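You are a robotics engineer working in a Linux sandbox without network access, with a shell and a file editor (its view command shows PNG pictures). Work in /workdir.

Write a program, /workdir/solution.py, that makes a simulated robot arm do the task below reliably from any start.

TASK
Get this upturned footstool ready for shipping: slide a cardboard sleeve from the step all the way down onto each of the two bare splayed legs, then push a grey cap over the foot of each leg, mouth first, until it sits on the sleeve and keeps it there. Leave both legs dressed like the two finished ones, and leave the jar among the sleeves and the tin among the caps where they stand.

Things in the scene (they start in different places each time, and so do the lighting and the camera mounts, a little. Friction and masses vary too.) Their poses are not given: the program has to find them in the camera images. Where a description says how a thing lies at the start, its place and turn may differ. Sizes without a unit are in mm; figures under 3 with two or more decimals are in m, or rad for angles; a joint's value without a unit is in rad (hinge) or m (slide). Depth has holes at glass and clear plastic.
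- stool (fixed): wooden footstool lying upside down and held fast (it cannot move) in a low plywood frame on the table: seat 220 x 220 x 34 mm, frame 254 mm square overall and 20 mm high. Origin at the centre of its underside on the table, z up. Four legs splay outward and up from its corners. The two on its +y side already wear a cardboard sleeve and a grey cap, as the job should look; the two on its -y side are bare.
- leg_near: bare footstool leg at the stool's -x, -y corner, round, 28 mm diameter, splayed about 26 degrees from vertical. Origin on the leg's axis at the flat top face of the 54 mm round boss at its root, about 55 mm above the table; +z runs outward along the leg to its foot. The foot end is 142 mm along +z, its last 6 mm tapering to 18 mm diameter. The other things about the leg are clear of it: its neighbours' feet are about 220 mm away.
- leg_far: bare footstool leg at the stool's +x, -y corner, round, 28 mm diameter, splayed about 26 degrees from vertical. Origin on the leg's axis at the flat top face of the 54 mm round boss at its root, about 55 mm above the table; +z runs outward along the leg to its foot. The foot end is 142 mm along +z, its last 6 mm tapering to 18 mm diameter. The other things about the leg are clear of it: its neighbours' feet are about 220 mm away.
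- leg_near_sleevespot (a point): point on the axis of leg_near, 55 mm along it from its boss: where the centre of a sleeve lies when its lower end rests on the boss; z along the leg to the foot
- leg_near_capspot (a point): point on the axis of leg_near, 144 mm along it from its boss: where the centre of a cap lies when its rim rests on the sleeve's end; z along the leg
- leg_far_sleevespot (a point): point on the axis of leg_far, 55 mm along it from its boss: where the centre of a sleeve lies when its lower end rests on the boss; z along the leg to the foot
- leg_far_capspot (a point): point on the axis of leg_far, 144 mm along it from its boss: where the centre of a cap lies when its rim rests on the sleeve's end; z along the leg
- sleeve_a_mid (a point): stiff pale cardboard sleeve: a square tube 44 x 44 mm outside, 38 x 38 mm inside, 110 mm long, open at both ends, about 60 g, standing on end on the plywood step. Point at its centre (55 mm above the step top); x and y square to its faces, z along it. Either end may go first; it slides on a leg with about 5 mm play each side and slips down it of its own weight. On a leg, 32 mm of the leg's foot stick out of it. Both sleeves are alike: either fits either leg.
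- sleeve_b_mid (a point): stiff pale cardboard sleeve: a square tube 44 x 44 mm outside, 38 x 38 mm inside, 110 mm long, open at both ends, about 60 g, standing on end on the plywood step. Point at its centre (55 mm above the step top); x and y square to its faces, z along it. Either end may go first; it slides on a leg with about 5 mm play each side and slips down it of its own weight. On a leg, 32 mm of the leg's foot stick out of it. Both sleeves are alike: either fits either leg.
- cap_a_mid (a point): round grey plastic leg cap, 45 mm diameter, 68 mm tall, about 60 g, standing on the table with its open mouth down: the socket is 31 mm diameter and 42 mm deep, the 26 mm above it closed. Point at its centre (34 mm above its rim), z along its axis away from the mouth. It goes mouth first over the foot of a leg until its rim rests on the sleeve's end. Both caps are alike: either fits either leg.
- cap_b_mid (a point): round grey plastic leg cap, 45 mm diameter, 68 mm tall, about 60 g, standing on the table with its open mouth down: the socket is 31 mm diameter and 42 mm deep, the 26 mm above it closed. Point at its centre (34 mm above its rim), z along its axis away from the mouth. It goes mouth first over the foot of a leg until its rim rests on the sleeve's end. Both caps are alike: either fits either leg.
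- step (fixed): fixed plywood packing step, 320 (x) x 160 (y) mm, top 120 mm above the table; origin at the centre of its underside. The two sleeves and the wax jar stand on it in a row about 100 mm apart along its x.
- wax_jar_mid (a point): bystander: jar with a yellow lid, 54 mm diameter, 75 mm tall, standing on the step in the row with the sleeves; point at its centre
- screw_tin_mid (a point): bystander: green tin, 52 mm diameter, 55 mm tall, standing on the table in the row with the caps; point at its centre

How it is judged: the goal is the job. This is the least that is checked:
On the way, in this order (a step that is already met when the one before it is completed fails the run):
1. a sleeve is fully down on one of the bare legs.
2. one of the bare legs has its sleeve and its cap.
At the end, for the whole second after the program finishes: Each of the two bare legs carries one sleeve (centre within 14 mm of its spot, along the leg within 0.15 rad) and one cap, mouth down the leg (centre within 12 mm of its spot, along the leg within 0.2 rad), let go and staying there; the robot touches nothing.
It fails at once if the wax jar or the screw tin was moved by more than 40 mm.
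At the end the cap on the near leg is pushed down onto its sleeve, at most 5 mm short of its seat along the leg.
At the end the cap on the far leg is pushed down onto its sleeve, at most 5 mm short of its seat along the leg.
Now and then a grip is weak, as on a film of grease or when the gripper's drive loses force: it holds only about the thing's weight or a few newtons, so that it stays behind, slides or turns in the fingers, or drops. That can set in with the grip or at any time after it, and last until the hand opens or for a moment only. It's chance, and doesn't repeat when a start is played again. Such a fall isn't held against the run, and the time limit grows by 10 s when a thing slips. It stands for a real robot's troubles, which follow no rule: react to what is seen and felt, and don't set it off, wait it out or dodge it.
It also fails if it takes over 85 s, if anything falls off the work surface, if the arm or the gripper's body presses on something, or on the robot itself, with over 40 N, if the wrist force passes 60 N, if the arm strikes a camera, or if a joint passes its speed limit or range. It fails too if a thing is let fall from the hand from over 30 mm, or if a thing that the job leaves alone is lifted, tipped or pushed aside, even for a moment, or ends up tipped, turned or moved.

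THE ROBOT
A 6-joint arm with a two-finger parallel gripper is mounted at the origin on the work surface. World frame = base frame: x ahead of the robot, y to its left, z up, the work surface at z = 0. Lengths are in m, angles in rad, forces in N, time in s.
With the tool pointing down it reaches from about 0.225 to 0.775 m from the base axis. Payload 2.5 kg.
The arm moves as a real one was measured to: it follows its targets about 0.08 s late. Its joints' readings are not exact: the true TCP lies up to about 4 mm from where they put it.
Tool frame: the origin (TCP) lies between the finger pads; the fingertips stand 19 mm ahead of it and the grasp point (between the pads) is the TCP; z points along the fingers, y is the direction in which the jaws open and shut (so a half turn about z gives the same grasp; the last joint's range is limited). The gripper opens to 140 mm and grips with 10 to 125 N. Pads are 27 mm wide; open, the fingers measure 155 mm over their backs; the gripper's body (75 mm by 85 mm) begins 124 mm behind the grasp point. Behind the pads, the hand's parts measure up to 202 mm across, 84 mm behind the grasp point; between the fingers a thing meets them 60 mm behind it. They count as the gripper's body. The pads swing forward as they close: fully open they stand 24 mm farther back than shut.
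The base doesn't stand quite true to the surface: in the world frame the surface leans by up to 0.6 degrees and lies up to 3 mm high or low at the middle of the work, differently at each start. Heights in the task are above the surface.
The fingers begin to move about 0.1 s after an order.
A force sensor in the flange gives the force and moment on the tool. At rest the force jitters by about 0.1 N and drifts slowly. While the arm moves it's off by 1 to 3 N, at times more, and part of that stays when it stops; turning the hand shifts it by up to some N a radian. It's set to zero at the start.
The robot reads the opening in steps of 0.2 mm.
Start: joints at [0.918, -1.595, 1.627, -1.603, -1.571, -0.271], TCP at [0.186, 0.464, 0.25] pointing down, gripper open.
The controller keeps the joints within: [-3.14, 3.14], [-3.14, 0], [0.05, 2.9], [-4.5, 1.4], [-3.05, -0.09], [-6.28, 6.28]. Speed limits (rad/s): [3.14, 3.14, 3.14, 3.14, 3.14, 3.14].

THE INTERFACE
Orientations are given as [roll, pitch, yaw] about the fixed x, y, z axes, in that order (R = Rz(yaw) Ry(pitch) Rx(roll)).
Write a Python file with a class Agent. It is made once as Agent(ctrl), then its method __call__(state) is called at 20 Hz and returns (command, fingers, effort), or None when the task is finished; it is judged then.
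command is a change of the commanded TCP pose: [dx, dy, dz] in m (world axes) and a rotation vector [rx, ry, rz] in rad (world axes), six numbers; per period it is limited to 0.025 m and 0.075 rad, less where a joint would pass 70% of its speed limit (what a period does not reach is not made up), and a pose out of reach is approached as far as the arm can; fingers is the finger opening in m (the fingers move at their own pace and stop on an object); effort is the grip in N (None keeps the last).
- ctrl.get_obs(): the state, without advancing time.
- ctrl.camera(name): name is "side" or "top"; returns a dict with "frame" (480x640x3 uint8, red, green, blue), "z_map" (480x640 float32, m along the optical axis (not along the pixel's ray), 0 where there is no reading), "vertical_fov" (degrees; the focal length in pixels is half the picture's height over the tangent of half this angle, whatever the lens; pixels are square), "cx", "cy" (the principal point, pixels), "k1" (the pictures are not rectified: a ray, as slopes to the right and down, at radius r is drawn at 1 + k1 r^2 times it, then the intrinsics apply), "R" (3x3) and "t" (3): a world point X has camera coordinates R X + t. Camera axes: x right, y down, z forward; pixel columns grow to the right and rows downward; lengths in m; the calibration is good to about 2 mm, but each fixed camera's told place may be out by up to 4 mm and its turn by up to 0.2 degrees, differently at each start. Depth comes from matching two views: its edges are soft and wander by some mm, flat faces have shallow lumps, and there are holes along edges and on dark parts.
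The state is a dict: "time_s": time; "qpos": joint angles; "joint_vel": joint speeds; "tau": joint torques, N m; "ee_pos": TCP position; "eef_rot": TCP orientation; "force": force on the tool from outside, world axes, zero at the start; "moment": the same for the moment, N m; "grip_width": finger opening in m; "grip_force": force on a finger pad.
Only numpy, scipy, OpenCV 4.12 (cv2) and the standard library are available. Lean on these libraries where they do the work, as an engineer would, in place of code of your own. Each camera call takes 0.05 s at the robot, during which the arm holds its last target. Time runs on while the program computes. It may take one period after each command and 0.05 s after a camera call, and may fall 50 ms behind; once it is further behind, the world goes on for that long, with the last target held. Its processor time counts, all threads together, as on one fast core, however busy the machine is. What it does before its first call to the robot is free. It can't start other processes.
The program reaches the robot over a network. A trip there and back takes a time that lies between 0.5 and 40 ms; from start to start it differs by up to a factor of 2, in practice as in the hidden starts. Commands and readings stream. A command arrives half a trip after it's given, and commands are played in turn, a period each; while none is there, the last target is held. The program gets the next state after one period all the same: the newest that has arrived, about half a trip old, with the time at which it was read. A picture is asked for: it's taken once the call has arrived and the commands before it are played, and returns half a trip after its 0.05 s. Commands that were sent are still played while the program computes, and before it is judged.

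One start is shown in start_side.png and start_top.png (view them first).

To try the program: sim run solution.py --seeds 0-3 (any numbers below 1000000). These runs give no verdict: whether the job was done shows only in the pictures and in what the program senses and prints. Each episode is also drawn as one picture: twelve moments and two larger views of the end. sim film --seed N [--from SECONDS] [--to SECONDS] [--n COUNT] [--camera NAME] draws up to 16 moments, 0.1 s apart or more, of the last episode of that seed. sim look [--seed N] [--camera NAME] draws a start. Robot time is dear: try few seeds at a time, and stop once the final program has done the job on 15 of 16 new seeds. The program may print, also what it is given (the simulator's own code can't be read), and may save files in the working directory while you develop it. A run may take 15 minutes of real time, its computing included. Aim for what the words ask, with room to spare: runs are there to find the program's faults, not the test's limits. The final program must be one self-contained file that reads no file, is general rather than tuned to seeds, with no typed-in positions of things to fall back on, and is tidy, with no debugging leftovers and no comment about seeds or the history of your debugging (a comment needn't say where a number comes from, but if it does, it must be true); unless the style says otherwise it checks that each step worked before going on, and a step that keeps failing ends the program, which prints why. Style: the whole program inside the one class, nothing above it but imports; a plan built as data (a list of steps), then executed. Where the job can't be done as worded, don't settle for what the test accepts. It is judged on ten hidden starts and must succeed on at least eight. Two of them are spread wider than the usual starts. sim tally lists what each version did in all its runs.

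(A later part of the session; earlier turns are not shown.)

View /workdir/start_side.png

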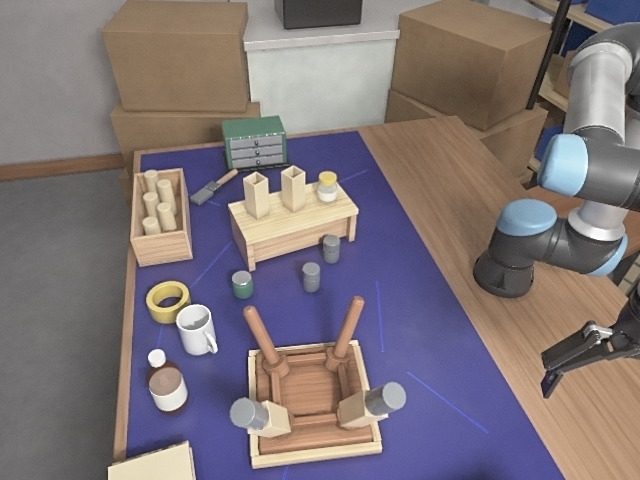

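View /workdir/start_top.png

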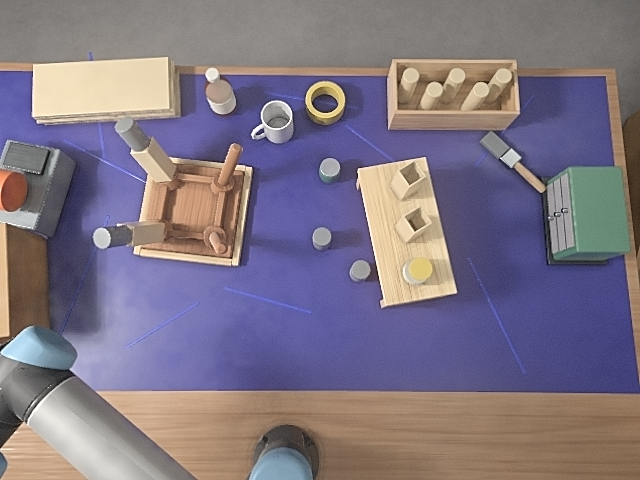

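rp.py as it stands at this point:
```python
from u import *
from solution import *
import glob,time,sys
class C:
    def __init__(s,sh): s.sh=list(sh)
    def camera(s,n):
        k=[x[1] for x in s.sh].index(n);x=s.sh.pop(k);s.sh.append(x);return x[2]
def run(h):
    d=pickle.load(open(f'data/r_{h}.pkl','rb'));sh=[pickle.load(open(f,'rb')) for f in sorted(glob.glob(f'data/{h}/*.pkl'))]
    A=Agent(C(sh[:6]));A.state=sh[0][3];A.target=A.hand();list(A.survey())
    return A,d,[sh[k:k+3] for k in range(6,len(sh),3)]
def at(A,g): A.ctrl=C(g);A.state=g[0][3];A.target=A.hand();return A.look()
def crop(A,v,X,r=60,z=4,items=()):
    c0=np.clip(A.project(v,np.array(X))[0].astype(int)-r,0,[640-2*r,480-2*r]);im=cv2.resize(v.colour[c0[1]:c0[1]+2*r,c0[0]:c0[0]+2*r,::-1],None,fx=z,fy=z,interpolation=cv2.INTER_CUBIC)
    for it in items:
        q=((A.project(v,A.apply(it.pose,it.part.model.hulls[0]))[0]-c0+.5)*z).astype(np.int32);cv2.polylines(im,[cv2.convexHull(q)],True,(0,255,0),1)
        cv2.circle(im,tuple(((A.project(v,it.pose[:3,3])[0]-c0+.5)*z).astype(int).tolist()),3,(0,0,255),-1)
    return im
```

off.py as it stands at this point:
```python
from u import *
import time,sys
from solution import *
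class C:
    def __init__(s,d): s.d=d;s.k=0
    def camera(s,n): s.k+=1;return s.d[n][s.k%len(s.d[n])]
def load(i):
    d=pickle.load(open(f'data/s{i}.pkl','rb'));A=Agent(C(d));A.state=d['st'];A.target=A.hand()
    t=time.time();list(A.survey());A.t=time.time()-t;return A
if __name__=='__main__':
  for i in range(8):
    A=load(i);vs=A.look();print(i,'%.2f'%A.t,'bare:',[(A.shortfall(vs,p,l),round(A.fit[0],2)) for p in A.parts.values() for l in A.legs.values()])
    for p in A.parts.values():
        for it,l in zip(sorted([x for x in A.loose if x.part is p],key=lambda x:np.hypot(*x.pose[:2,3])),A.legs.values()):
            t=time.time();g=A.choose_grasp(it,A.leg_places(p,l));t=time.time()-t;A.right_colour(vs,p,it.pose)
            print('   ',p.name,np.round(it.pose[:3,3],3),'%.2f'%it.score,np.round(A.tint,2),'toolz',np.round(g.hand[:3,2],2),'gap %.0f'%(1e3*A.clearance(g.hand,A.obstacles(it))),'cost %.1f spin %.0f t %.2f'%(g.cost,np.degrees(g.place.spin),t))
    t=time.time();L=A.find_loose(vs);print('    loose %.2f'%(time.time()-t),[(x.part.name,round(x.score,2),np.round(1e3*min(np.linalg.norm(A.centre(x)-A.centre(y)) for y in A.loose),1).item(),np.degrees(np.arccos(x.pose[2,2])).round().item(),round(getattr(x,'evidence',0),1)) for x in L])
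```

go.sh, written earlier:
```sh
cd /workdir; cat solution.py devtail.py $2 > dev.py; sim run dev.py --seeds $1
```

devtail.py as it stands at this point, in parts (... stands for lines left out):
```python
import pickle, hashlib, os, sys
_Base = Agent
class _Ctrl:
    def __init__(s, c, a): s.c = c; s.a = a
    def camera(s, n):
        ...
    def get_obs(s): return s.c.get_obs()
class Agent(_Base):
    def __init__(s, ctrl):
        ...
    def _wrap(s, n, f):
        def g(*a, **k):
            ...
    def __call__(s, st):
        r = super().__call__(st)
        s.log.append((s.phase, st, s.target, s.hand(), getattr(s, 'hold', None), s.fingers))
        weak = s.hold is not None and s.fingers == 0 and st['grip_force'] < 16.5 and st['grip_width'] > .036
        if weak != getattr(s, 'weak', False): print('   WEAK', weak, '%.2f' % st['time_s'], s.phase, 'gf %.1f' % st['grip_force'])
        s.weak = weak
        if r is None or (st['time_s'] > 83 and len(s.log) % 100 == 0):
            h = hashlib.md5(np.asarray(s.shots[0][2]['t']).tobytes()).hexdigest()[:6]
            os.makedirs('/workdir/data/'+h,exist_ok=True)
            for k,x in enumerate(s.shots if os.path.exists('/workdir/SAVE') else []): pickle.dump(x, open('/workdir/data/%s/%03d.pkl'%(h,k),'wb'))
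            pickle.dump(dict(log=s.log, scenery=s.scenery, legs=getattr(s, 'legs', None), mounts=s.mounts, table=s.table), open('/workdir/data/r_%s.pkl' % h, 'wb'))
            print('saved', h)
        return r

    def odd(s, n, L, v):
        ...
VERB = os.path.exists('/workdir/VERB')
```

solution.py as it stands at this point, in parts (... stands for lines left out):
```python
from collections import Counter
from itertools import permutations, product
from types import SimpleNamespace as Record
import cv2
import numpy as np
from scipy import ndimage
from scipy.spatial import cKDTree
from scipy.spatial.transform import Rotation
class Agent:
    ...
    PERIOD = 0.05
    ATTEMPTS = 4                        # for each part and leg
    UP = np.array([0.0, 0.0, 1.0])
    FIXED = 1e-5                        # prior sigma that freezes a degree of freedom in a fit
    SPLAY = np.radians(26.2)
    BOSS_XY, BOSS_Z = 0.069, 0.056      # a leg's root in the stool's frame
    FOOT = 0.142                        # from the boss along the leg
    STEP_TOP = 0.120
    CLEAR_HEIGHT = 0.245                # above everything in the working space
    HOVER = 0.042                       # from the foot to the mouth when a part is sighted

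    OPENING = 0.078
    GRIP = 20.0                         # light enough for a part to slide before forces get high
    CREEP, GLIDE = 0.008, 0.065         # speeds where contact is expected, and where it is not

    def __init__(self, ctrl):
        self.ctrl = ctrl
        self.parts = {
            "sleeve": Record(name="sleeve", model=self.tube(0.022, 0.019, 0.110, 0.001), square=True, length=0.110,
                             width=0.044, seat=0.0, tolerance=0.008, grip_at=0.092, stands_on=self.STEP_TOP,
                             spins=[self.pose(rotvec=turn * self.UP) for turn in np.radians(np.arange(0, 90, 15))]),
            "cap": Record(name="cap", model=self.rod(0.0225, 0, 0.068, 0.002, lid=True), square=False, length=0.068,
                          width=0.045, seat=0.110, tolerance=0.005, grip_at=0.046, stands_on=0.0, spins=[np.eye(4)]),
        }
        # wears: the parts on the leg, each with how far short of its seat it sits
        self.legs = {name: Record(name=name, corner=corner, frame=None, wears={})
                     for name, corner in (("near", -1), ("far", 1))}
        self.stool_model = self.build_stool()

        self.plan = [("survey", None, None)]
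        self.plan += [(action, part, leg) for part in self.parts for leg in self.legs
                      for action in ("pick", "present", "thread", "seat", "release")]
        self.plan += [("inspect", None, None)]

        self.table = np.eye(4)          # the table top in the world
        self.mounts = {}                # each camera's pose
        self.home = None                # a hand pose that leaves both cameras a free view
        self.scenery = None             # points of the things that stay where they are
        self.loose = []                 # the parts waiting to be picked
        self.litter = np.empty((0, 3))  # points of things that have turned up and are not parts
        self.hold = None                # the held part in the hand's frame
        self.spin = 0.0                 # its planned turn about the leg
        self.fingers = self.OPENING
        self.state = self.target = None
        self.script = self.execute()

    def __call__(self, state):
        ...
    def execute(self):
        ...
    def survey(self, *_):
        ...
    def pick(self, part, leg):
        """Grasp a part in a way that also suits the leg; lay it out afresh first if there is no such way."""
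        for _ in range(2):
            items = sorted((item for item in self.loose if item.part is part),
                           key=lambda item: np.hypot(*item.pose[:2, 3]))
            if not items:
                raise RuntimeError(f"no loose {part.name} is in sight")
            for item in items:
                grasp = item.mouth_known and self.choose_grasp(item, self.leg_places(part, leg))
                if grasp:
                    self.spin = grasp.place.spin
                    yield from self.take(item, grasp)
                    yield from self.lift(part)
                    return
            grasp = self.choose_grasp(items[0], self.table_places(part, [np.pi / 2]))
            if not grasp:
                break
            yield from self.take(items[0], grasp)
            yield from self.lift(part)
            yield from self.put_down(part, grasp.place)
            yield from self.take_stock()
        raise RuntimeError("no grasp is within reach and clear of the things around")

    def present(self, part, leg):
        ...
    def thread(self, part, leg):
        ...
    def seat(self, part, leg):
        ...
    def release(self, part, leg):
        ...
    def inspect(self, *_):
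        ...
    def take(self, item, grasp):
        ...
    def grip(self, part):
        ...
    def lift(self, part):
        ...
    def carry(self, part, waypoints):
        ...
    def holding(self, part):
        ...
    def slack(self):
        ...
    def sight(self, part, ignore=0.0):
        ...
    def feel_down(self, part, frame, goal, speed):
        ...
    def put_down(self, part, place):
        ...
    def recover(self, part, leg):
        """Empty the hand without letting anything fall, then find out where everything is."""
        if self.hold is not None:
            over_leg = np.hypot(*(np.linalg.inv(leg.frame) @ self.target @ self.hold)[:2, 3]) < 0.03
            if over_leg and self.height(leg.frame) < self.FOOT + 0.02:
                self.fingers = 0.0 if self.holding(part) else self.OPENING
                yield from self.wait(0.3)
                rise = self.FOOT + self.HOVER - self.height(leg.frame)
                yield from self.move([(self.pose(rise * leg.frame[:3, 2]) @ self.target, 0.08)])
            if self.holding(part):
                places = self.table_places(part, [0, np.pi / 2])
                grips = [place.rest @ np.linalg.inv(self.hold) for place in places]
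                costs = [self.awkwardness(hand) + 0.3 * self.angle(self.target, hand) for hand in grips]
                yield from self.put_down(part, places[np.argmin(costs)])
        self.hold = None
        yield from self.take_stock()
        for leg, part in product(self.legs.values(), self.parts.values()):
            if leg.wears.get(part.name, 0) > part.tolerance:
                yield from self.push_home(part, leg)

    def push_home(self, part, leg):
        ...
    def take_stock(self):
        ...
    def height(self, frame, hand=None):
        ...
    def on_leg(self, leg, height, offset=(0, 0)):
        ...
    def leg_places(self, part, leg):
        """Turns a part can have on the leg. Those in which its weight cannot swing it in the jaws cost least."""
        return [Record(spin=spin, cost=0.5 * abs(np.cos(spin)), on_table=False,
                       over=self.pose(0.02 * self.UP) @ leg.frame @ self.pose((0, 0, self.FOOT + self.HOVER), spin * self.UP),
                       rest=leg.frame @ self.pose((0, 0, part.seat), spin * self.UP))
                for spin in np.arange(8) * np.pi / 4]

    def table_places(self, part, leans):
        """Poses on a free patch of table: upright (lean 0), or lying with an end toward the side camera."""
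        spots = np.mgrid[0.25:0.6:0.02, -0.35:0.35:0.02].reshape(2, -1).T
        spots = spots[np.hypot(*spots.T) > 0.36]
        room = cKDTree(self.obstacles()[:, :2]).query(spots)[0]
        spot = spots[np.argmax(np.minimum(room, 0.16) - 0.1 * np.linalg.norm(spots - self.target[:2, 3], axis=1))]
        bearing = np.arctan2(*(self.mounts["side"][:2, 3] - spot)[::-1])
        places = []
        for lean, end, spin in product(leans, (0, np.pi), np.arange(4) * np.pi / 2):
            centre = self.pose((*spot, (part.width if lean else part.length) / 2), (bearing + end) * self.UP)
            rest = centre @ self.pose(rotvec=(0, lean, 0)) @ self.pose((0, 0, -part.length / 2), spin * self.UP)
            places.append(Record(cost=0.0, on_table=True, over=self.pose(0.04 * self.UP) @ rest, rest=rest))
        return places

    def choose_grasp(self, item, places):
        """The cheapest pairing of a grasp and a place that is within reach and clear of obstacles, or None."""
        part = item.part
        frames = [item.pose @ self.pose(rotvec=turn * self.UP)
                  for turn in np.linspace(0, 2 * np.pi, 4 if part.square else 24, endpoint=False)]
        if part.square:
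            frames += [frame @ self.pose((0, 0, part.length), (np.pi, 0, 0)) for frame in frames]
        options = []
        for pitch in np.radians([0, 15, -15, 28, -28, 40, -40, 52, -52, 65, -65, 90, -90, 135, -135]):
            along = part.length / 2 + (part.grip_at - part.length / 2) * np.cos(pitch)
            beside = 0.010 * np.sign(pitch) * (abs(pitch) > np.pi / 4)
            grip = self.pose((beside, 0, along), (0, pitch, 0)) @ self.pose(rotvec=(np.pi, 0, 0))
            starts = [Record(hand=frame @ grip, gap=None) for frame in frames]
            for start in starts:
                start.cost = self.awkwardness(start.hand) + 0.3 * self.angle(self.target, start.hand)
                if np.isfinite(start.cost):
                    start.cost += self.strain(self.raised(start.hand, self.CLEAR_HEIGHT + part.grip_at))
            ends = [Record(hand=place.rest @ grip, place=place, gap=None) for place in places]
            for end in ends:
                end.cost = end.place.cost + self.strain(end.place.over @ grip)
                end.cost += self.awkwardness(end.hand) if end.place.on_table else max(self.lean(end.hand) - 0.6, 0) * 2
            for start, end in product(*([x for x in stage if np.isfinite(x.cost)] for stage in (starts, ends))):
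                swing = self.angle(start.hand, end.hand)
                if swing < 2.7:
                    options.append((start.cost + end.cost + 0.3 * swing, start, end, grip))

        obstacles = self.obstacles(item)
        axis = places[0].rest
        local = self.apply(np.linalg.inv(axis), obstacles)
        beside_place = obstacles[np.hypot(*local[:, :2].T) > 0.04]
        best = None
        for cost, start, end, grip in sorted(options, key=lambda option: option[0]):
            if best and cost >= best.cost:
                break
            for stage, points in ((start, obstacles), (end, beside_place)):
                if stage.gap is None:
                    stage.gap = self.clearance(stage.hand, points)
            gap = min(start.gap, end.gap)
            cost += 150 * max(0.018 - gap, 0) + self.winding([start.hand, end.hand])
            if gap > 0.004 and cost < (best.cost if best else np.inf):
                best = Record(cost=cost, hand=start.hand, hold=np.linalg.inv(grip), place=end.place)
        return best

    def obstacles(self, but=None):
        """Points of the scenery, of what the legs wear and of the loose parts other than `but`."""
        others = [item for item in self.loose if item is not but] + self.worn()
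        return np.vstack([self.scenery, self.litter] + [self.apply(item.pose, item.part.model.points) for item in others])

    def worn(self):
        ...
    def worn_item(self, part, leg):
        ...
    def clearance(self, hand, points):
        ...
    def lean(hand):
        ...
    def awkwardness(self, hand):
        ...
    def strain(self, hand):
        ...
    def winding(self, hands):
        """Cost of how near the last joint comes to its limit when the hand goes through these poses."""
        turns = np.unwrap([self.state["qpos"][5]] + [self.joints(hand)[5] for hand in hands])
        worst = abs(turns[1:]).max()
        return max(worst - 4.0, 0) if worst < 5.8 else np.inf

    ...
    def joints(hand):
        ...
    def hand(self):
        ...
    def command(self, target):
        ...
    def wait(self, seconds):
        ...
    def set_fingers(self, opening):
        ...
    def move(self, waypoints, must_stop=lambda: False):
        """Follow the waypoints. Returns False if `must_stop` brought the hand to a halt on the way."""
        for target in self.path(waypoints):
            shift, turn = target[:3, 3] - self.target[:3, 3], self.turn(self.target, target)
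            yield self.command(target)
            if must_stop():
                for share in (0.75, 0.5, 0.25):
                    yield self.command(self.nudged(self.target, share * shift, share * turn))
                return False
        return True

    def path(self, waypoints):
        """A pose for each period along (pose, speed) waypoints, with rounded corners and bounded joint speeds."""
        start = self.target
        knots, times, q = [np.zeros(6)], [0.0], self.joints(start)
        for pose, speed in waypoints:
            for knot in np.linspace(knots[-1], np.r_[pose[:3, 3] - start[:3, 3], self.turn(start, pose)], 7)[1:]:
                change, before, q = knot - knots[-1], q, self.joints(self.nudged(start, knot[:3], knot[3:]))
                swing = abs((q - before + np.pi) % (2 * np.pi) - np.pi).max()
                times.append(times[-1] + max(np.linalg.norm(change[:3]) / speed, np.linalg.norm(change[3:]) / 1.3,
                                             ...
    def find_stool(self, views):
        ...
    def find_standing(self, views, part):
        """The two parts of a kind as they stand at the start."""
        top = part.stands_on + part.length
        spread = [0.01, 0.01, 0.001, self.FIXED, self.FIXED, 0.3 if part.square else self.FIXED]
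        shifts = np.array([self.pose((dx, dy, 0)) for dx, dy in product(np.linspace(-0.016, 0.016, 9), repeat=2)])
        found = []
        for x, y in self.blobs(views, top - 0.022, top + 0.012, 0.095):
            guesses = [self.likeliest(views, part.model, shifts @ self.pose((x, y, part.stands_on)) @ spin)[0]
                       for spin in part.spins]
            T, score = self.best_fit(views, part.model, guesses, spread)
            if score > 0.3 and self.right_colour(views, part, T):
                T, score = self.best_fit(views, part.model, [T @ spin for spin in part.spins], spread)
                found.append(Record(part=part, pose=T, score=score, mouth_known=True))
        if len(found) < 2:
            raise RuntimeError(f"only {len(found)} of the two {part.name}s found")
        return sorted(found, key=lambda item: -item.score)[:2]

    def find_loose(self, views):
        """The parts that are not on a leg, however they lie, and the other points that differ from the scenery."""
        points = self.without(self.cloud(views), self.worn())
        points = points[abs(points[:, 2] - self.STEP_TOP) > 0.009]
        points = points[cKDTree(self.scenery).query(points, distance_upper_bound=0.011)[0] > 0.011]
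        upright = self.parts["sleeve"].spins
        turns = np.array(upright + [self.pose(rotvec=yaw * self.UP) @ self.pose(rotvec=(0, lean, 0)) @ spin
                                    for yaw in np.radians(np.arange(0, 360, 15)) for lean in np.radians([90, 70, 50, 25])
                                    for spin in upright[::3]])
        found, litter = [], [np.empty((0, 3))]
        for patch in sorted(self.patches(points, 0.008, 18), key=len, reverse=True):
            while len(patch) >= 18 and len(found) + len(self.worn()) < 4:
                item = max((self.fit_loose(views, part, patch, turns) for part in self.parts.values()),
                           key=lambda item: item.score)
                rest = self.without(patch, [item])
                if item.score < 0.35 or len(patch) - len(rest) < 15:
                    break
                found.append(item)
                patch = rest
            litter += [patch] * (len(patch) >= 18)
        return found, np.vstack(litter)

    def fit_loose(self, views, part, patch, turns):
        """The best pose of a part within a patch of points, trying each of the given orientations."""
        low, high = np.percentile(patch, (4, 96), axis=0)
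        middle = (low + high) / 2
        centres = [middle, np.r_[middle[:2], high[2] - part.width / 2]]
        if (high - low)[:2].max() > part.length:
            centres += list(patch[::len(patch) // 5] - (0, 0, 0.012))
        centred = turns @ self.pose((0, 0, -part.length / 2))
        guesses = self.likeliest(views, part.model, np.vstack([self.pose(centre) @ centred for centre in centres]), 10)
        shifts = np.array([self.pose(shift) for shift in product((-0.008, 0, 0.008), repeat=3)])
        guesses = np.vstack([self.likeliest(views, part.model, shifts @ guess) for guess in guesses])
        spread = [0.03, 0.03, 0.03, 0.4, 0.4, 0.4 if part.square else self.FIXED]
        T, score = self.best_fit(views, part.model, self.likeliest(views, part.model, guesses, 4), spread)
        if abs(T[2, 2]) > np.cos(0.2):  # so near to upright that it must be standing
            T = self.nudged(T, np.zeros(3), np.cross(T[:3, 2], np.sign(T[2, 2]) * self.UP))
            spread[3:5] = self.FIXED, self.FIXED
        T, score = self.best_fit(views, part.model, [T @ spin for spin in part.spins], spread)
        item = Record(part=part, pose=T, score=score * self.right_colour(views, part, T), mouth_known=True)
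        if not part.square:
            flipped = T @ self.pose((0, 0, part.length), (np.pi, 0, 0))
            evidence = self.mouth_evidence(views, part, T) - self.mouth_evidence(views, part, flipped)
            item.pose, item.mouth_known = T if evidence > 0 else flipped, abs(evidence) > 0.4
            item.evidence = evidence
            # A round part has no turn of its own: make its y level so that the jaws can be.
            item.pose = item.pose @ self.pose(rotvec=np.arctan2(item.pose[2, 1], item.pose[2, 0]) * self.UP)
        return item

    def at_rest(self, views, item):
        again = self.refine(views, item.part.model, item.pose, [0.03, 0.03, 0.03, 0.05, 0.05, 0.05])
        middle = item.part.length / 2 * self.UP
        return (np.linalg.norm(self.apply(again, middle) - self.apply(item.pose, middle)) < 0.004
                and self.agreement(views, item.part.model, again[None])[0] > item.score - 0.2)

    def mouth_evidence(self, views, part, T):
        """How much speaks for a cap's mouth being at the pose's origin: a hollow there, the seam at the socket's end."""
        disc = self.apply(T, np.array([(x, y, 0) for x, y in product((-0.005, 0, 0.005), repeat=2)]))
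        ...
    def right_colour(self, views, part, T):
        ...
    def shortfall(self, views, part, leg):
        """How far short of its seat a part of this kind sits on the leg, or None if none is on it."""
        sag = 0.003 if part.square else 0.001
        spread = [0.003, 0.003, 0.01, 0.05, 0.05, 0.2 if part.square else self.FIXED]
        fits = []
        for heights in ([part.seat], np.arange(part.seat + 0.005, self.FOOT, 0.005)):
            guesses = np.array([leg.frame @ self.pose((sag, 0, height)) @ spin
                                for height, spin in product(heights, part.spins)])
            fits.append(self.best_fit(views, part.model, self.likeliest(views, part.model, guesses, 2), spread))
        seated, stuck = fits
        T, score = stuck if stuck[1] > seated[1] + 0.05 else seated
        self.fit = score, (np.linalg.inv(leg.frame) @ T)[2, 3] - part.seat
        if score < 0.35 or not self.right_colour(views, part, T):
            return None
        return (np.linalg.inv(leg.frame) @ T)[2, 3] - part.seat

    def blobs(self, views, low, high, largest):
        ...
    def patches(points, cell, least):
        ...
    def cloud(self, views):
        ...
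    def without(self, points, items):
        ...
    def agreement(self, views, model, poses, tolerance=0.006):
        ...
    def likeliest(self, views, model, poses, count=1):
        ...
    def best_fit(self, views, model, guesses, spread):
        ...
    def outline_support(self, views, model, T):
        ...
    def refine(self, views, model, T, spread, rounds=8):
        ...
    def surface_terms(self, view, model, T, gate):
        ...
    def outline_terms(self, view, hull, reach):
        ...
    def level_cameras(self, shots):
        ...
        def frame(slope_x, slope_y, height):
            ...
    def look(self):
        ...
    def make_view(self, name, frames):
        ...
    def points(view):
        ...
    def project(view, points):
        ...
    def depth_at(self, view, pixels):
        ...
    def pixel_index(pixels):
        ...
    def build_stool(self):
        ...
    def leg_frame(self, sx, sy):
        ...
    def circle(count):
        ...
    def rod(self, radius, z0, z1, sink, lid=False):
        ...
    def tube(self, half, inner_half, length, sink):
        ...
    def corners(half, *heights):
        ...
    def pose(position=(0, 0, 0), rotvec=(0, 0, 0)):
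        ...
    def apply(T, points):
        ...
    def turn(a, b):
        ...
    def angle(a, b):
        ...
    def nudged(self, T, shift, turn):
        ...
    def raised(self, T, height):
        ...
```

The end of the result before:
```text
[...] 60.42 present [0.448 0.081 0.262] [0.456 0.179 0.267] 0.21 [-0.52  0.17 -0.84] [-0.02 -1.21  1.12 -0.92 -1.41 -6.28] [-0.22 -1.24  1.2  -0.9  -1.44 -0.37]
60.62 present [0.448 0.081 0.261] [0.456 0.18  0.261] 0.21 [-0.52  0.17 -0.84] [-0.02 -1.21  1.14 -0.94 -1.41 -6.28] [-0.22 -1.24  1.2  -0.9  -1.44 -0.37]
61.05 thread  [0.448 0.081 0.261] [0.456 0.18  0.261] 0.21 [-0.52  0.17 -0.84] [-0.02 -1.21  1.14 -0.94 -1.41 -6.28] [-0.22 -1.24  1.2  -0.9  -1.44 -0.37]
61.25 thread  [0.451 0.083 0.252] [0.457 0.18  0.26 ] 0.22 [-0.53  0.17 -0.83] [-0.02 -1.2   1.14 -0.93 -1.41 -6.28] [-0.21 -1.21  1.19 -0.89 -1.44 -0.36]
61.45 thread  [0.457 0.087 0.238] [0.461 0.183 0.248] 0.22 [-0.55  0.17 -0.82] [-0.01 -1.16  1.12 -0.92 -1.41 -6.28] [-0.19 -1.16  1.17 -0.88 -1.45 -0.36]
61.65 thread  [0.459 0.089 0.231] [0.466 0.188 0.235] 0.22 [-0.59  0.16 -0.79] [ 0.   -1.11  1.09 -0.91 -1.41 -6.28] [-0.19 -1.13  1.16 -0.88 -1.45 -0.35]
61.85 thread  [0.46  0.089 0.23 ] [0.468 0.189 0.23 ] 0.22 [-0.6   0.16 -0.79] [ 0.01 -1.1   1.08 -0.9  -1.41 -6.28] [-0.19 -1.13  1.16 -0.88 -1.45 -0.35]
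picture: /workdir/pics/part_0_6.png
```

```bash
cd /workdir; python3 - <<'E'
s=open('solution.py').read()
def sub(a,b):
    global s
    assert a in s,a
    s=s.replace(a,b)
sub('''        turns = np.unwrap([self.state["qpos"][5]] + [self.joints(hand)[5] for hand in hands])
        worst = abs(turns[1:]).max()
        return max(worst - 4.0, 0) if worst < 5.8 else np.inf
''','''        turns = [self.state["qpos"][5]]
        for a, b in zip([self.target] + hands, hands):
            shift, turn = b[:3, 3] - a[:3, 3], self.turn(a, b)
            turns += [self.joints(self.nudged(a, share * shift, share * turn))[5] for share in (1 / 3, 2 / 3, 1)]
        worst = abs(np.unwrap(turns)[3::3]).max()
        return max(worst - 4.0, 0) if worst < 5.7 else np.inf
''')
sub('''                    yield self.command(self.nudged(self.target, share * shift, share * turn))
                return False
        return True
''','''                    yield self.command(self.nudged(self.target, share * shift, share * turn))
                return False
        if self.astray(0.015):
            yield from self.wait(0.3)
            if self.astray(0.004):
                self.target = self.hand()
                raise RuntimeError("the arm has not followed its path")
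        return True

    def astray(self, distance):
        hand = self.hand()
        return np.linalg.norm(hand[:3, 3] - self.target[:3, 3]) + 0.1 * self.angle(hand, self.target) > distance
''')
sub("GRIP = 20.0","GRIP = 15.0")
sub('''                costs = [self.awkwardness(hand) + 0.3 * self.angle(self.target, hand) for hand in grips]
''','''                costs = [self.awkwardness(hand) + 0.3 * self.angle(self.target, hand) + self.winding([hand])
                         for hand in grips]
                if not np.isfinite(min(costs)):
                    raise RuntimeError("there is no way to set it down")
''')
open('solution.py','w').write(s)
E
cat > t6.py <<'E'
from rp import *
A,d,G=run('5b9ddd');L=[l for l in d['log'] if l[1]['time_s']<36.05][-1];A.state=L[1];A.target=L[2]
A.loose=[x for x in A.loose if not x.part.square]
for l in A.legs.values(): l.wears={'sleeve':0}
cap=A.parts['cap'];P=A.table_places(cap,[np.pi/2]);print(P[0].rest[:3,3])
for it in A.loose: print(A.choose_grasp(it,P))
for pitch in (40,52):
  grip=A.pose((0,0,.04),(0,np.radians(pitch),0))@A.pose(rotvec=(np.pi,0,0))
  for p in P:
    h=p.rest@grip
    if A.lean(h)<1: print(pitch,A.lean(h),A.awkwardness(h),A.joints(h),A.clearance(h,A.obstacles()))
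E
python3 t6.py
```

```text
[0.2682 0.2039 0.0225]
None
None
40 0.8726646259971649 0.8726646259971651 [ 0.5378 -1.0334  1.6349 -1.3283 -1.8272  2.9198] 0.0
40 0.8726646259971649 inf [-1.3051 -3.3276  2.7823 -0.4267 -0.8917 -2.3975] 1.0
52 0.6632251157578454 0.6632251157578455 [ 0.5089 -1.2013  1.8023 -1.5416 -1.7931  2.848 ] 0.0
52 0.6632251157578454 inf [-0.4475 -2.5513  2.9151 -2.1242 -0.9313 -1.2598] 1.0
```

```bash
cd /workdir; python3 - <<'E'
s=open('solution.py').read()
def sub(a,b):
    global s
    assert a in s,a
    s=s.replace(a,b)
i=s.index("    def table_places(");j=s.index("    def choose_grasp(")
s=s[:i]+'''    def table_places(self, part, leans):
        """Poses on free patches of table: upright (lean 0) or lying, best with an end toward the side camera."""
        spots = np.mgrid[0.25:0.6:0.02, -0.35:0.35:0.02].reshape(2, -1).T
        spots = spots[np.hypot(*spots.T) > 0.33]
        merit = np.minimum(cKDTree(self.obstacles()[:, :2]).query(spots)[0], 0.13)
        merit -= 0.1 * np.linalg.norm(spots - self.target[:2, 3], axis=1)
        places = []
        for rank in range(3):
            spot = spots[np.argmax(merit)]
            merit[np.linalg.norm(spots - spot, axis=1) < 0.1] = -np.inf
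            to_camera = np.arctan2(*(self.mounts["side"][:2, 3] - spot)[::-1])
            for lean, bearing, spin in product(leans, np.arange(4) * np.pi / 2, (0, np.pi)):
                centre = self.pose((*spot, (part.width if lean else part.length) / 2), (to_camera + bearing) * self.UP)
                rest = centre @ self.pose(rotvec=(0, lean, 0)) @ self.pose((0, 0, -part.length / 2), spin * self.UP)
                places.append(Record(cost=0.2 * rank + 0.4 * abs(np.sin(bearing)), on_table=True,
                                     over=self.pose(0.03 * self.UP) @ rest, rest=rest))
        return places

'''+s[j:]
sub('''        obstacles = self.obstacles(item)
        axis = places[0].rest
        local = self.apply(np.linalg.inv(axis), obstacles)
        beside_place = obstacles[np.hypot(*local[:, :2].T) > 0.04]
''','''        obstacles = beside_place = self.obstacles(item)
        if not places[0].on_table:  # the leg itself belongs between the fingers
            beside_place = obstacles[np.hypot(*self.apply(np.linalg.inv(places[0].rest), obstacles)[:, :2].T) > 0.04]
''')
sub('''                grips = [place.rest @ np.linalg.inv(self.hold) for place in places]
                costs = [self.awkwardness(hand) + 0.3 * self.angle(self.target, hand) + self.winding([hand])
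                         for hand in grips]
                if not np.isfinite(min(costs)):
                    raise RuntimeError("there is no way to set it down")
                yield from self.put_down(part, places[np.argmin(costs)])
''','''XX''')
sub('''            if self.holding(part):
                places = self.table_places(part, [0, np.pi / 2])
XX''','''            if self.holding(part):
                yield from self.put_down(part, self.choose_place(part))
''')
sub('''    def obstacles(self, but=None):''','''    def choose_place(self, part):
        """The cheapest place on the table for the part as it is held now."""
        options, obstacles = [], self.obstacles()
        for place in self.table_places(part, [0, np.pi / 2]):
            hand = place.rest @ np.linalg.inv(self.hold)
            cost = place.cost + self.awkwardness(hand) + 0.3 * self.angle(self.target, hand)
            if np.isfinite(cost) and self.clearance(hand, obstacles) > 0.015:
                options.append((cost + self.winding([hand]), place))
        cost, place = min(options, key=lambda option: option[0], default=(np.inf, None))
        if not np.isfinite(cost):
            raise RuntimeError("there is no place to set it down")
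        return place

    def obstacles(self, but=None):''')
i=s.index("        item = Record(part=part, pose=T, score=score * self.right");j=s.index("    def at_rest(")
s=s[:i]+'''        item = Record(part=part, pose=T, score=score * self.right_colour(views, part, T), mouth_known=True)
        return item if part.square else self.orient_cap(views, item)

    def orient_cap(self, views, item):
        """Put a cap's frame at its mouth, with y level, and its axis level too if it lies on the table."""
        part = item.part
        flipped = item.pose @ self.pose((0, 0, part.length), (np.pi, 0, 0))
        evidence = self.mouth_evidence(views, part, item.pose) - self.mouth_evidence(views, part, flipped)
        centre, axis = self.apply(item.pose, part.length / 2 * self.UP), np.copysign(1, evidence) * item.pose[:3, 2]
        lean = np.arccos(np.clip(axis[2], -1, 1))
        if abs(axis[2]) < 0.25 and centre[2] < part.width / 2 + 0.004:
            lean = np.pi / 2
        item.pose = (self.pose(centre, np.arctan2(axis[1], axis[0]) * self.UP) @ self.pose(rotvec=(0, lean, 0))
                     @ self.pose((0, 0, -part.length / 2)))
        item.mouth_known = abs(evidence) > 0.4
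        item.evidence = evidence
        return item

'''+s[j:]
open('solution.py','w').write(s)
E
python3 t6.py | head -3 | cut -c1-100
cat > inj3.py <<'E'

_A = Agent
class Agent(_A):
    """fault injection: stand a cap mouth up, then do the near leg only"""
    def __init__(s, c):
        super().__init__(c)
        s.plan = [s.plan[0], ('mess', None, None)] + [p for p in s.plan if p[2] == 'near']
    def mess(s, *_):
        if getattr(s, 'messed', 0): return
        s.messed = 1; cap = s.parts['cap']
        for lean in (np.pi / 2, np.pi):
            it = min((i for i in s.loose if i.part is cap), key=lambda i: (abs(i.pose[2, 2]) > .5, np.hypot(*i.pose[:2, 3])))
            P = s.table_places(cap, [lean])
            if lean == np.pi:
                for p in P: p.rest[2, 3] = .068; p.over[2, 3] = .098
            g = s.choose_grasp(it, P)
            yield from s.take(it, g); yield from s.lift(cap); yield from s.put_down(cap, g.place); yield from s.take_stock()
    def take_stock(s):
        yield from super().take_stock()
        caps = [i for i in s.loose if not i.part.square]
        if any(i.pose[2, 2] < .5 for i in caps):
            good = [i for i in caps if i.pose[2, 2] > .5]
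            s.litter = np.vstack([s.litter] + [s.apply(i.pose, i.part.model.points) for i in good])
            s.loose = [i for i in s.loose if not any(i is j for j in good)]
    def take(s, item, grasp):
        print('take', item.part.name, np.round(grasp.hand[:3, 3], 3), 'toolz', np.round(grasp.hand[:3, 2], 2), 'cost %.1f' % grasp.cost, 'known', getattr(item, 'mouth_known', None))
        yield from super().take(item, grasp)
E
./go.sh 7 inj3.py | sed "s/array//g; s/np.float64//g"
```

```text
[ 0.335  -0.0205  0.0225]
namespace(cost=np.float64(2.4983453649693783), hand=array([[ 0.5417,  0.7071, -0.4545,  0.5448],
       [ 0.5417, -0.7071, -0.4545, -0.0888],
seed 7: stopped at 16.08 s: the program stopped with an error, or used up its computing time (16.08 s, 2.08 s of it while the program computed)
  peaks (forces smoothed over 0.04 s; joint_speed as a share of its limit): {'wrist_N': 10.88, 'joint_speed': 0.49}
  printed:
    Traceback (most recent call last):
      File "/workdir/dev.py", line 1019, in __call__
        r = super().__call__(st)
      File "/workdir/dev.py", line 70, in __call__
        return next(self.script, None)
      File "/workdir/dev.py", line 85, in execute
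        yield from getattr(self, action)(part, leg)
      File "/workdir/dev.py", line 1058, in mess
        yield from s.take(it, g); yield from s.lift(cap); yield from s.put_down(cap, g.place); yield from s.take_stock()
        ^^^^^^^^^^^^^^^^^^^^^^^^
      File "/workdir/dev.py", line 1067, in take
        print('take', item.part.name, np.round(grasp.hand[:3, 3], 3), 'toolz', np.round(grasp.hand[:3, 2], 2), 'cost %.1f' % grasp.cost, 'known', getattr(item, 'mouth_known', None))
                                               ^^^^^^^^^^
    AttributeError: 'NoneType' object has no attribute 'hand'
    take cap [ 0.583 -0.133  0.042] toolz [ 0.62  0.17 -0.77] cost 2.4 known True
      6.7- 12.4 put_down cap  dF 10 w 78.0 gf 0
     12.4- 15.9 take_stock  [('sleeve', ([ 0.615, -0.342,  0.121]), ([0., 0., 1.]), 0.89, 0.0), ('sleeve', ([ 0.425, -0.33 ,  0.122]), ([0., 0., 1.]), 0.9, 0.0), ('cap', ([0.226, 0.288, 0.026]), ([0.73, 0.68, 0.  ]), 0.86, 2.84)][{}, {}] dF 6 w 78.0 gf 0
seed 7 drawn, picture: /workdir/pics/film_25_7.png
1 run
```

```bash
cd /workdir; cat > t7.py <<'E'
import off
from rp import *
from collections import Counter
rng=np.random.default_rng(1);res=Counter();tm=[];bad=[]
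for i in range(4):
    A=off.load(i);all_=A.loose;A.target=A.home
    for k in range(60):
        kind=rng.choice(['sleeve','cap','cap','up']);part=A.parts['sleeve' if kind=='sleeve' else 'cap'];leg=A.legs[rng.choice(['near','far'])]
        A.loose=[x for x in all_ if kind=='sleeve' and not x.part.square]
        while 1:
            c=np.array([rng.uniform(.28,.75),rng.uniform(-.25,.2),.0225 if kind!='up' else .034]);yaw=rng.uniform(0,6.28)
            T=A.pose(c,yaw*A.UP)@A.pose(rotvec=(0,np.pi/2 if kind!='up' else np.pi,0))@A.pose((0,0,-part.length/2))
            O=A.obstacles()
            if np.hypot(*c[:2])<.76 and cKDTree(O[O[:,2]<.13,:2]).query(A.apply(T,np.outer(np.linspace(0,part.length,5),A.UP))[:,:2])[0].min()>.03: break
        it=Record(part=part,pose=T,mouth_known=True);A.loose.append(it);t=time.time()
        g=A.choose_grasp(it,A.leg_places(part,leg));r='direct'
        if not g:
            g=A.choose_grasp(it,A.table_places(part,[np.pi/2]));r='none'
            if g:
                it.pose=g.place.rest;r='via table' if A.choose_grasp(it,A.leg_places(part,leg)) else 'stuck after'
        tm.append(time.time()-t);res[str(kind),leg.name,r]+=1
        if r in('none','stuck after'): bad.append((str(kind),r,c[:2].round(2).tolist(),round(float(cKDTree(O[:,:2]).query(c[:2])[0]),3)))
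for k in sorted(res): print(k,res[k])
print(np.percentile(tm,[50,90,100]));print(bad)
E
OMP_NUM_THREADS=1 python3 t7.py
```

```text
('cap', 'far', 'direct') 54
('cap', 'far', 'none') 3
('cap', 'far', 'stuck after') 3
('cap', 'far', 'via table') 4
('cap', 'near', 'direct') 50
('cap', 'near', 'none') 3
('cap', 'near', 'via table') 1
('sleeve', 'far', 'direct') 17
('sleeve', 'far', 'none') 4
('sleeve', 'far', 'stuck after') 3
('sleeve', 'far', 'via table') 4
('sleeve', 'near', 'direct') 35
('sleeve', 'near', 'none') 4
('sleeve', 'near', 'via table') 2
('up', 'far', 'via table') 24
('up', 'near', 'none') 1
('up', 'near', 'via table') 28
[0.0361 0.1572 0.4218]
[('sleeve', 'none', [0.52, -0.22], 0.055), ('up', 'none', [0.74, 0.09], 0.043), ('cap', 'none', [0.73, -0.09], 0.039), ('sleeve', 'none', [0.53, -0.03], 0.039), ('cap', 'none', [0.57, -0.03], 0.041), ('cap', 'stuck after', [0.66, -0.13], 0.053), ('cap', 'stuck after', [0.33, -0.08], 0.176), ('cap', 'stuck after', [0.34, -0.01], 0.127), ('cap', 'none', [0.65, -0.11], 0.039), ('cap', 'none', [0.64, -0.14], 0.037), ('cap', 'none', [0.48, -0.17], 0.037), ('sleeve', 'none', [0.43, -0.17], 0.034), ('sleeve', 'none', [0.45, -0.03], 0.035), ('sleeve', 'stuck after', [0.31, 0.05], 0.11), ('cap', 'none', [0.49, -0.25], 0.04), ('sleeve', 'stuck after', [0.72, 0.1], 0.075), ('sleeve', 'none', [0.69, -0.07], 0.05), ('sleeve', 'none', [0.61, -0.01], 0.032), ('sleeve', 'none', [0.73, -0.22], 0.08), ('sleeve', 'stuck after', [0.56, 0.06], 0.056), ('sleeve', 'none', [0.65, -0.17], 0.033)]
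```

```bash
cd /workdir; sed -i 's/if swing < 2.7:/if swing < 3.05:/' solution.py; OMP_NUM_THREADS=1 python3 t7.py | grep -v direct | head -12
python3 - <<'E'
s=open('inj3.py').read()
s=s.replace("            g = s.choose_grasp(it, P)\n","""            if lean < 2: P = [p for p in P if p.rest[0, 2] < -.5]
            g = s.choose_grasp(it, P)
""")
open('inj3.py','w').write(s)
E
./go.sh 7 inj3.py | sed "s/array//g; s/np.float64//g"
```

```text
('cap', 'far', 'none') 3
('cap', 'far', 'stuck after') 3
('cap', 'far', 'via table') 2
('cap', 'near', 'none') 3
('cap', 'near', 'via table') 1
('sleeve', 'far', 'none') 4
('sleeve', 'far', 'stuck after') 3
('sleeve', 'far', 'via table') 3
('sleeve', 'near', 'none') 4
('sleeve', 'near', 'via table') 2
('up', 'far', 'via table') 24
('up', 'near', 'none') 1
seed 7: ran (63.46 s, 5.81 s of it while the program computed)
  peaks (forces smoothed over 0.04 s; joint_speed as a share of its limit): {'wrist_N': 16.66, 'joint_speed': 0.49}
  printed:
    take cap [ 0.583 -0.133  0.042] toolz [-0.17 -0.62 -0.77] cost 3.1 known True
      6.8- 12.8 put_down cap  dF 15 w 78.0 gf 0
     12.8- 16.1 take_stock  [('sleeve', ([ 0.615, -0.342,  0.121]), ([-0.,  0.,  1.]), 0.92, 0.0), ('sleeve', ([ 0.425, -0.33 ,  0.122]), ([-0., -0.,  1.]), 0.84, 0.0), ('cap', ([0.268, 0.287, 0.023]), ([-0.69,  0.72,  0.  ]), 0.93, 2.61)][{}, {}] dF 4 w 78.0 gf 0
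    take cap [0.25  0.305 0.033] toolz [-0.49  0.51 -0.71] cost 3.1 known True
       WEAK True 19.22  gf 16.5
       WEAK False 24.77 put_down cap gf 16.6
     20.7- 25.8 put_down cap  dF 20 w 78.0 gf 0
     25.8- 32.4 take_stock  [('sleeve', ([ 0.615, -0.342,  0.121]), ([-0.,  0.,  1.]), 0.88, 0.0), ('sleeve', ([ 0.425, -0.33 ,  0.122]), ([-0.,  0.,  1.]), 0.8, 0.0), ('cap', ([ 0.686, -0.13 , -0.001]), ([0., 0., 1.]), 0.87, 2.49)][{}, {}] dF 4 w 78.0 gf 0
    take sleeve [ 0.425 -0.33   0.214] toolz [ 0. -0. -1.] cost 0.3 known True
       WEAK True 35.94 pick sleeve near gf 14.8
     32.4- 36.9 pick sleeve near  dF 5 w 43.7 gf 15
     38.7- 38.9    sight dhold [ 1.2  2.8 -1.4] [-0.1 -0.6  0. ][0.79 0.79] dF 1 w 43.7 gf 15
     36.9- 38.9 present sleeve near  dF 4 w 43.7 gf 15
     42.3- 42.5    sight dhold [-0.  0.  0.] [0. 0. 0.][0.84 0.84] dF 0 w 43.7 gf 15
     38.9- 42.5 thread sleeve near mouth [  0.1  -0.  129.9] dF 1 w 43.7 gf 15
     42.5- 46.3 seat sleeve near mouth [-0.7  0.4  0.3] dF 14 w 43.7 gf 14
       WEAK False 46.34 release sleeve near gf 13.8
     46.3- 48.0 release sleeve near fit 0.96 1.0 dF 13 w 78.0 gf 0
    take cap [ 0.686 -0.13   0.045] toolz [-0. -0. -1.] cost 0.3 known True
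       WEAK True 51.40 pick cap near gf 15.0
     48.0- 52.8 pick cap near  dF 4 w 44.4 gf 15
     54.4- 54.6    sight dhold [-0.7  4.6  3.8] [-0.  -0.2  0. ][0.63 0.64] dF 1 w 44.4 gf 15
     52.8- 54.6 present cap near  dF 3 w 44.4 gf 15
     58.0- 58.2    sight dhold [0. 0. 0.] [0. 0. 0.][0.67 0.68] dF 0 w 44.4 gf 15
     54.6- 58.2 thread cap near mouth [  0.1  -0.  130. ] dF 2 w 44.4 gf 15
     58.2- 60.3 seat cap near mouth [ -0.2   0.5 111.3] dF 18 w 44.4 gf 16
       WEAK False 60.30 release cap near gf 16.1
     60.3- 62.0 release cap near fit 0.79 -0.9 dF 17 w 78.0 gf 0
    Both legs are dressed.
    saved 76a98a
seed 7 drawn, picture: /workdir/pics/film_26_7.png
1 run
```

```bash
cd /workdir; sed -i "s/st\['grip_force'\] < 16.5/st['grip_force'] < 11.25/" devtail.py; cat > t8.py <<'E'
from rp import *
A,d,G=run('76a98a');g=[g for g in G if g[0][0]>27][0];vs=at(A,g);cap=A.parts['cap']
L,lit=A.find_loose(vs);print([(x.part.name,x.pose[:3,3].round(3),x.score) for x in L])
for p in A.patches(lit,.008,18):
    print(len(p),p.min(0),p.max(0))
    if p[:,1].mean()<.45: c=p.mean(0)
T=A.pose((c[0],c[1],.068),(np.pi,0,0));T=A.refine(vs,cap.model,T,[.02,.02,.002,1e-5,1e-5,1e-5]);F=T@A.pose((0,0,.068),(np.pi,0,0))
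A.right_colour(vs,cap,T);print(T[:3,3],A.agreement(vs,cap.model,np.array([T,F])),A.tint,A.mouth_evidence(vs,cap,T),A.mouth_evidence(vs,cap,F))
cv2.imwrite('h.png',np.hstack([crop(A,v,c,50,5,[Record(part=cap,pose=T)]) for v in vs]))
E
python3 t8.py
```

View /workdir/h.png

```text
[('sleeve', array([ 0.615, -0.342,  0.121]), np.float64(0.8800386393965601)), ('sleeve', array([ 0.425, -0.33 ,  0.122]), np.float64(0.8880150188779966)), ('cap', array([ 0.686, -0.13 , -0.001]), np.float64(0.864386610140468))]
77 [0.2737 0.5552 0.0128] [0.3118 0.565  0.1511]
102 [0.312  0.0302 0.0135] [0.3527 0.0728 0.0684]
[0.3307 0.052  0.0671] [0.9466 0.1632] (np.float64(-0.14859946841136779), np.float64(0.04669331395348836), np.float64(0.0)) 3.2446104027596334 0.1243386243386245
```

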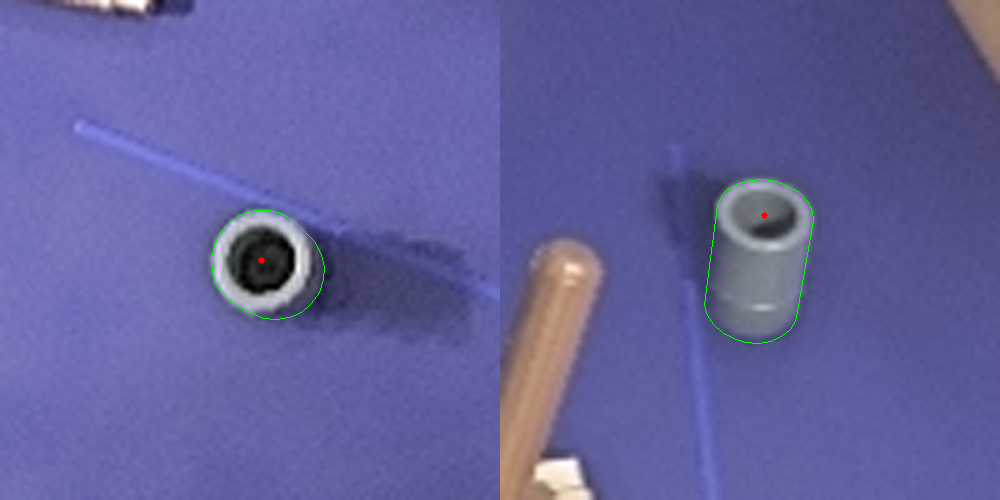

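```bash
cd /workdir; python3 - <<'E'
s=open('solution.py').read()
def sub(a,b):
    global s
    assert a in s,a
    s=s.replace(a,b)
sub("turns = np.array(upright + [self.pose(rotvec=yaw","turns = np.array(upright + [self.pose(rotvec=(np.pi, 0, 0))] + [self.pose(rotvec=yaw")
open('solution.py','w').write(s)
E
python3 t8.py | head -1; cat > t9.py <<'E'
from rp import *
from collections import defaultdict
R=defaultdict(list)
for h in ['77e007','016cbf','07040a','258e3d','2e77e9','d3193f','d13073','c3ef2f','76a98a','72a447']:
    A,d,G=run(h);vs=A.look()
    for x in A.loose: A.right_colour(vs,x.part,x.pose);R['standing',x.part.name].append((x.score,*A.tint))
    for p in A.parts.values():
      for x,y in A.blobs(vs,p.stands_on+p.length-.022,p.stands_on+p.length+.012,.095):
        if min(np.hypot(x-i.pose[0,3],y-i.pose[1,3]) for i in A.loose)<.03: continue
        sh=np.array([A.pose((dx,dy,0)) for dx,dy in product(np.linspace(-.016,.016,9),repeat=2)])
        T,sc=A.best_fit(vs,p.model,[A.likeliest(vs,p.model,sh@A.pose((x,y,p.stands_on))@s)[0] for s in p.spins],[.01,.01,.001,1e-5,1e-5,.3])
        A.tint=(0,0,0);ok=A.right_colour(vs,p,T);R['decoy passing colour' if ok else 'decoy',p.name].append((sc,*A.tint))
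    for g in G:
        L=[l for l in d['log'] if l[1]['time_s']<g[0][0]-.01][-1][0].split()
        vs=at(A,g)
        if L[0]=='release': todo=[(L[1],L[2])]
        elif L[0]=='inspect' and h!='76a98a': todo=list(product(A.parts,A.legs))
        else: continue
        for p,l in todo:
            s=A.shortfall(vs,A.parts[p],A.legs[l]);R[L[0],p].append((A.fit[0],*A.tint,A.fit[1]*1e3))
for k,v in R.items(): print(k,len(v),np.min(v,0).round(2),np.max(v,0).round(2))
E
OMP_NUM_THREADS=1 python3 t9.py
```

```text
[('sleeve', array([ 0.615, -0.342,  0.121]), np.float64(0.8800386393965601)), ('sleeve', array([ 0.425, -0.33 ,  0.122]), np.float64(0.8880150188779966)), ('cap', array([0.331, 0.052, 0.067]), np.float64(0.9448649770702567)), ('cap', array([ 0.686, -0.13 , -0.001]), np.float64(0.864386610140468))]
('standing', 'sleeve') 20 [ 0.65  0.17 -0.09  0.  ] [ 0.96  0.24 -0.05  0.  ]
('standing', 'cap') 20 [ 0.83 -0.06 -0.02  0.  ] [ 0.93 -0.01  0.05  0.  ]
('decoy', 'sleeve') 19 [ 0.07 -0.05 -0.06  0.  ] [0.62 0.05 0.04 0.  ]
('decoy', 'cap') 40 [-0.75 -0.2  -0.19  0.  ] [0.38 0.51 0.29 0.69]
('decoy passing colour', 'cap') 13 [-0.01 -0.15 -0.05  0.  ] [0.47 0.05 0.14 0.05]
('release', 'sleeve') 19 [ 0.81  0.11 -0.1   0.    0.14] [ 0.96  0.26 -0.03  0.    1.59]
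('release', 'cap') 18 [ 0.58 -0.07 -0.02  0.   -0.89] [ 0.89 -0.01  0.05  0.    0.26]
('inspect', 'sleeve') 16 [ 0.83  0.11 -0.1   0.   -0.8 ] [ 0.95  0.26 -0.03  0.    1.78]
('inspect', 'cap') 16 [ 0.61 -0.05 -0.02  0.   -1.22] [ 0.92 -0.01  0.04  0.    0.21]
('decoy passing colour', 'sleeve') 1 [ 0.37  0.06 -0.05  0.  ] [ 0.37  0.06 -0.05  0.  ]
Traceback (most recent call last):
  File "/workdir/t8.py", line 7, in <module>
    T=A.pose((c[0],c[1],.068),(np.pi,0,0));T=A.refine(vs,cap.model,T,[.02,.02,.002,1e-5,1e-5,1e-5]);F=T@A.pose((0,0,.068),(np.pi,0,0))
              ^
NameError: name 'c' is not defined. Did you mean: 'C'?
```

```bash
cd /workdir; python3 - <<'E'
s=open('solution.py').read()
def sub(a,b):
    global s
    assert a in s,a
    s=s.replace(a,b)
sub('''        for x, y in self.blobs(views, top - 0.022, top + 0.012, 0.095):
''','''        for x, y in self.blobs(views, top - 0.022, top + 0.012, 0.095):
            if not self.surface_at(views, (x, y, part.stands_on)):
                continue
''')
sub('''    def find_loose(''','''    def surface_at(self, views, base):
        """Whether a level surface is seen around a point."""
        seen = False
        for view in views:
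            pixels, expected = self.project(view, base + 0.045 * self.circle(24))
            seen = seen | (abs(self.depth_at(view, pixels) - expected) < 0.01)
        self.sup.append((np.round(base[2],2), np.round(seen.mean(),2)))
        return seen.mean() > 0.25

    def find_loose(''')
sub("        self.spin = 0.0 ","        self.sup = []\n        self.spin = 0.0 ")
sub('''        T, score = stuck if stuck[1] > seated[1] + 0.05 else seated
''','''        T, score = stuck if stuck[1] > seated[1] + 0.05 and self.right_colour(views, part, stuck[0]) else seated
''')
sub('''        if score < 0.35 or not self.right_colour(views, part, T):
            return None
        return (np.linalg.inv(leg.frame) @ T)[2, 3] - part.seat
''','''        return (np.linalg.inv(leg.frame) @ T)[2, 3] - part.seat if score > 0.35 else None
''')
open('solution.py','w').write(s)
s=open('t7.py').read()
s=s.replace("else 'stuck after'\n","""else 'stuck after'
                if r=='stuck after': print(leg.frame[:3,3].round(2),it.pose[:3,3].round(2),it.pose[:3,2].round(2))
""")
open('t7.py','w').write(s)
E
cat > t10.py <<'E'
import off
from rp import *
for A in [off.load(i) for i in range(8)]+[run(h)[0] for h in ['77e007','016cbf','07040a','258e3d','2e77e9','d3193f','d13073','c3ef2f']]:
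    print([float(b) for a,b in A.sup if a>.1],[float(b) for a,b in A.sup if a<.1])
E
OMP_NUM_THREADS=1 python3 t10.py; OMP_NUM_THREADS=1 python3 t7.py | head -6
```

```text
[0.88, 0.04, 0.92, 0.08] [1.0, 1.0, 1.0, 0.54, 0.88, 0.17, 0.33]
[0.04, 0.92, 0.92, 0.08] [1.0, 1.0, 1.0, 0.25, 0.5, 0.29, 0.83]
[0.0, 0.96, 0.92, 0.0] [1.0, 1.0, 1.0, 0.62, 0.92, 0.25, 0.38]
[0.04, 0.88, 0.88, 0.0] [1.0, 0.96, 1.0, 0.83, 0.71, 0.38, 0.92, 0.38]
[0.92, 0.0, 0.92, 0.04] [1.0, 1.0, 0.83, 0.79, 0.21, 0.29, 0.79]
[0.04, 0.88, 0.88, 0.04] [1.0, 1.0, 1.0, 0.83, 0.92, 0.08, 0.33]
[0.04, 0.92, 0.92, 0.04] [1.0, 1.0, 1.0, 0.29, 0.62, 0.92, 0.29, 0.5]
[0.88, 0.08, 0.88, 0.08] [1.0, 1.0, 1.0, 0.92, 0.29, 0.38]
[0.88, 0.04, 0.88, 0.0] [1.0, 1.0, 1.0, 0.12, 0.79, 0.67, 0.79, 0.29]
[0.88, 0.12, 0.92, 0.08] [1.0, 1.0, 1.0, 0.54, 0.96, 0.29, 0.29]
[0.88, 0.0, 0.96, 0.08] [1.0, 0.96, 0.92, 0.92, 0.33, 0.88, 0.38]
[0.88, 0.04, 0.88, 0.12] [1.0, 1.0, 1.0, 0.33, 0.79, 0.33, 0.79]
[0.96, 0.04, 0.92, 0.08] [1.0, 1.0, 1.0, 0.92, 0.33, 0.38]
[0.04, 0.96, 0.92, 0.04] [1.0, 1.0, 1.0, 0.79, 0.54, 0.96, 0.29, 0.33]
[0.04, 0.92, 0.92, 0.04] [1.0, 1.0, 0.92, 0.58, 0.17, 0.92, 0.33]
[0.88, 0.04, 0.83, 0.0] [1.0, 1.0, 1.0, 0.42, 0.67, 0.92, 0.21, 0.38]
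[0.62 0.15 0.06] [0.27 0.31 0.02] [-0.7  -0.71  0.  ]
[0.62 0.15 0.06] [0.27 0.31 0.02] [-0.7  -0.71  0.  ]
[0.62 0.15 0.06] [0.27 0.31 0.02] [-0.7  -0.71  0.  ]
[0.58 0.18 0.06] [0.21 0.25 0.02] [0.69 0.73 0.  ]
[0.58 0.18 0.06] [0.21 0.25 0.02] [0.69 0.73 0.  ]
[0.58 0.18 0.06] [0.21 0.25 0.02] [0.69 0.73 0.  ]
```

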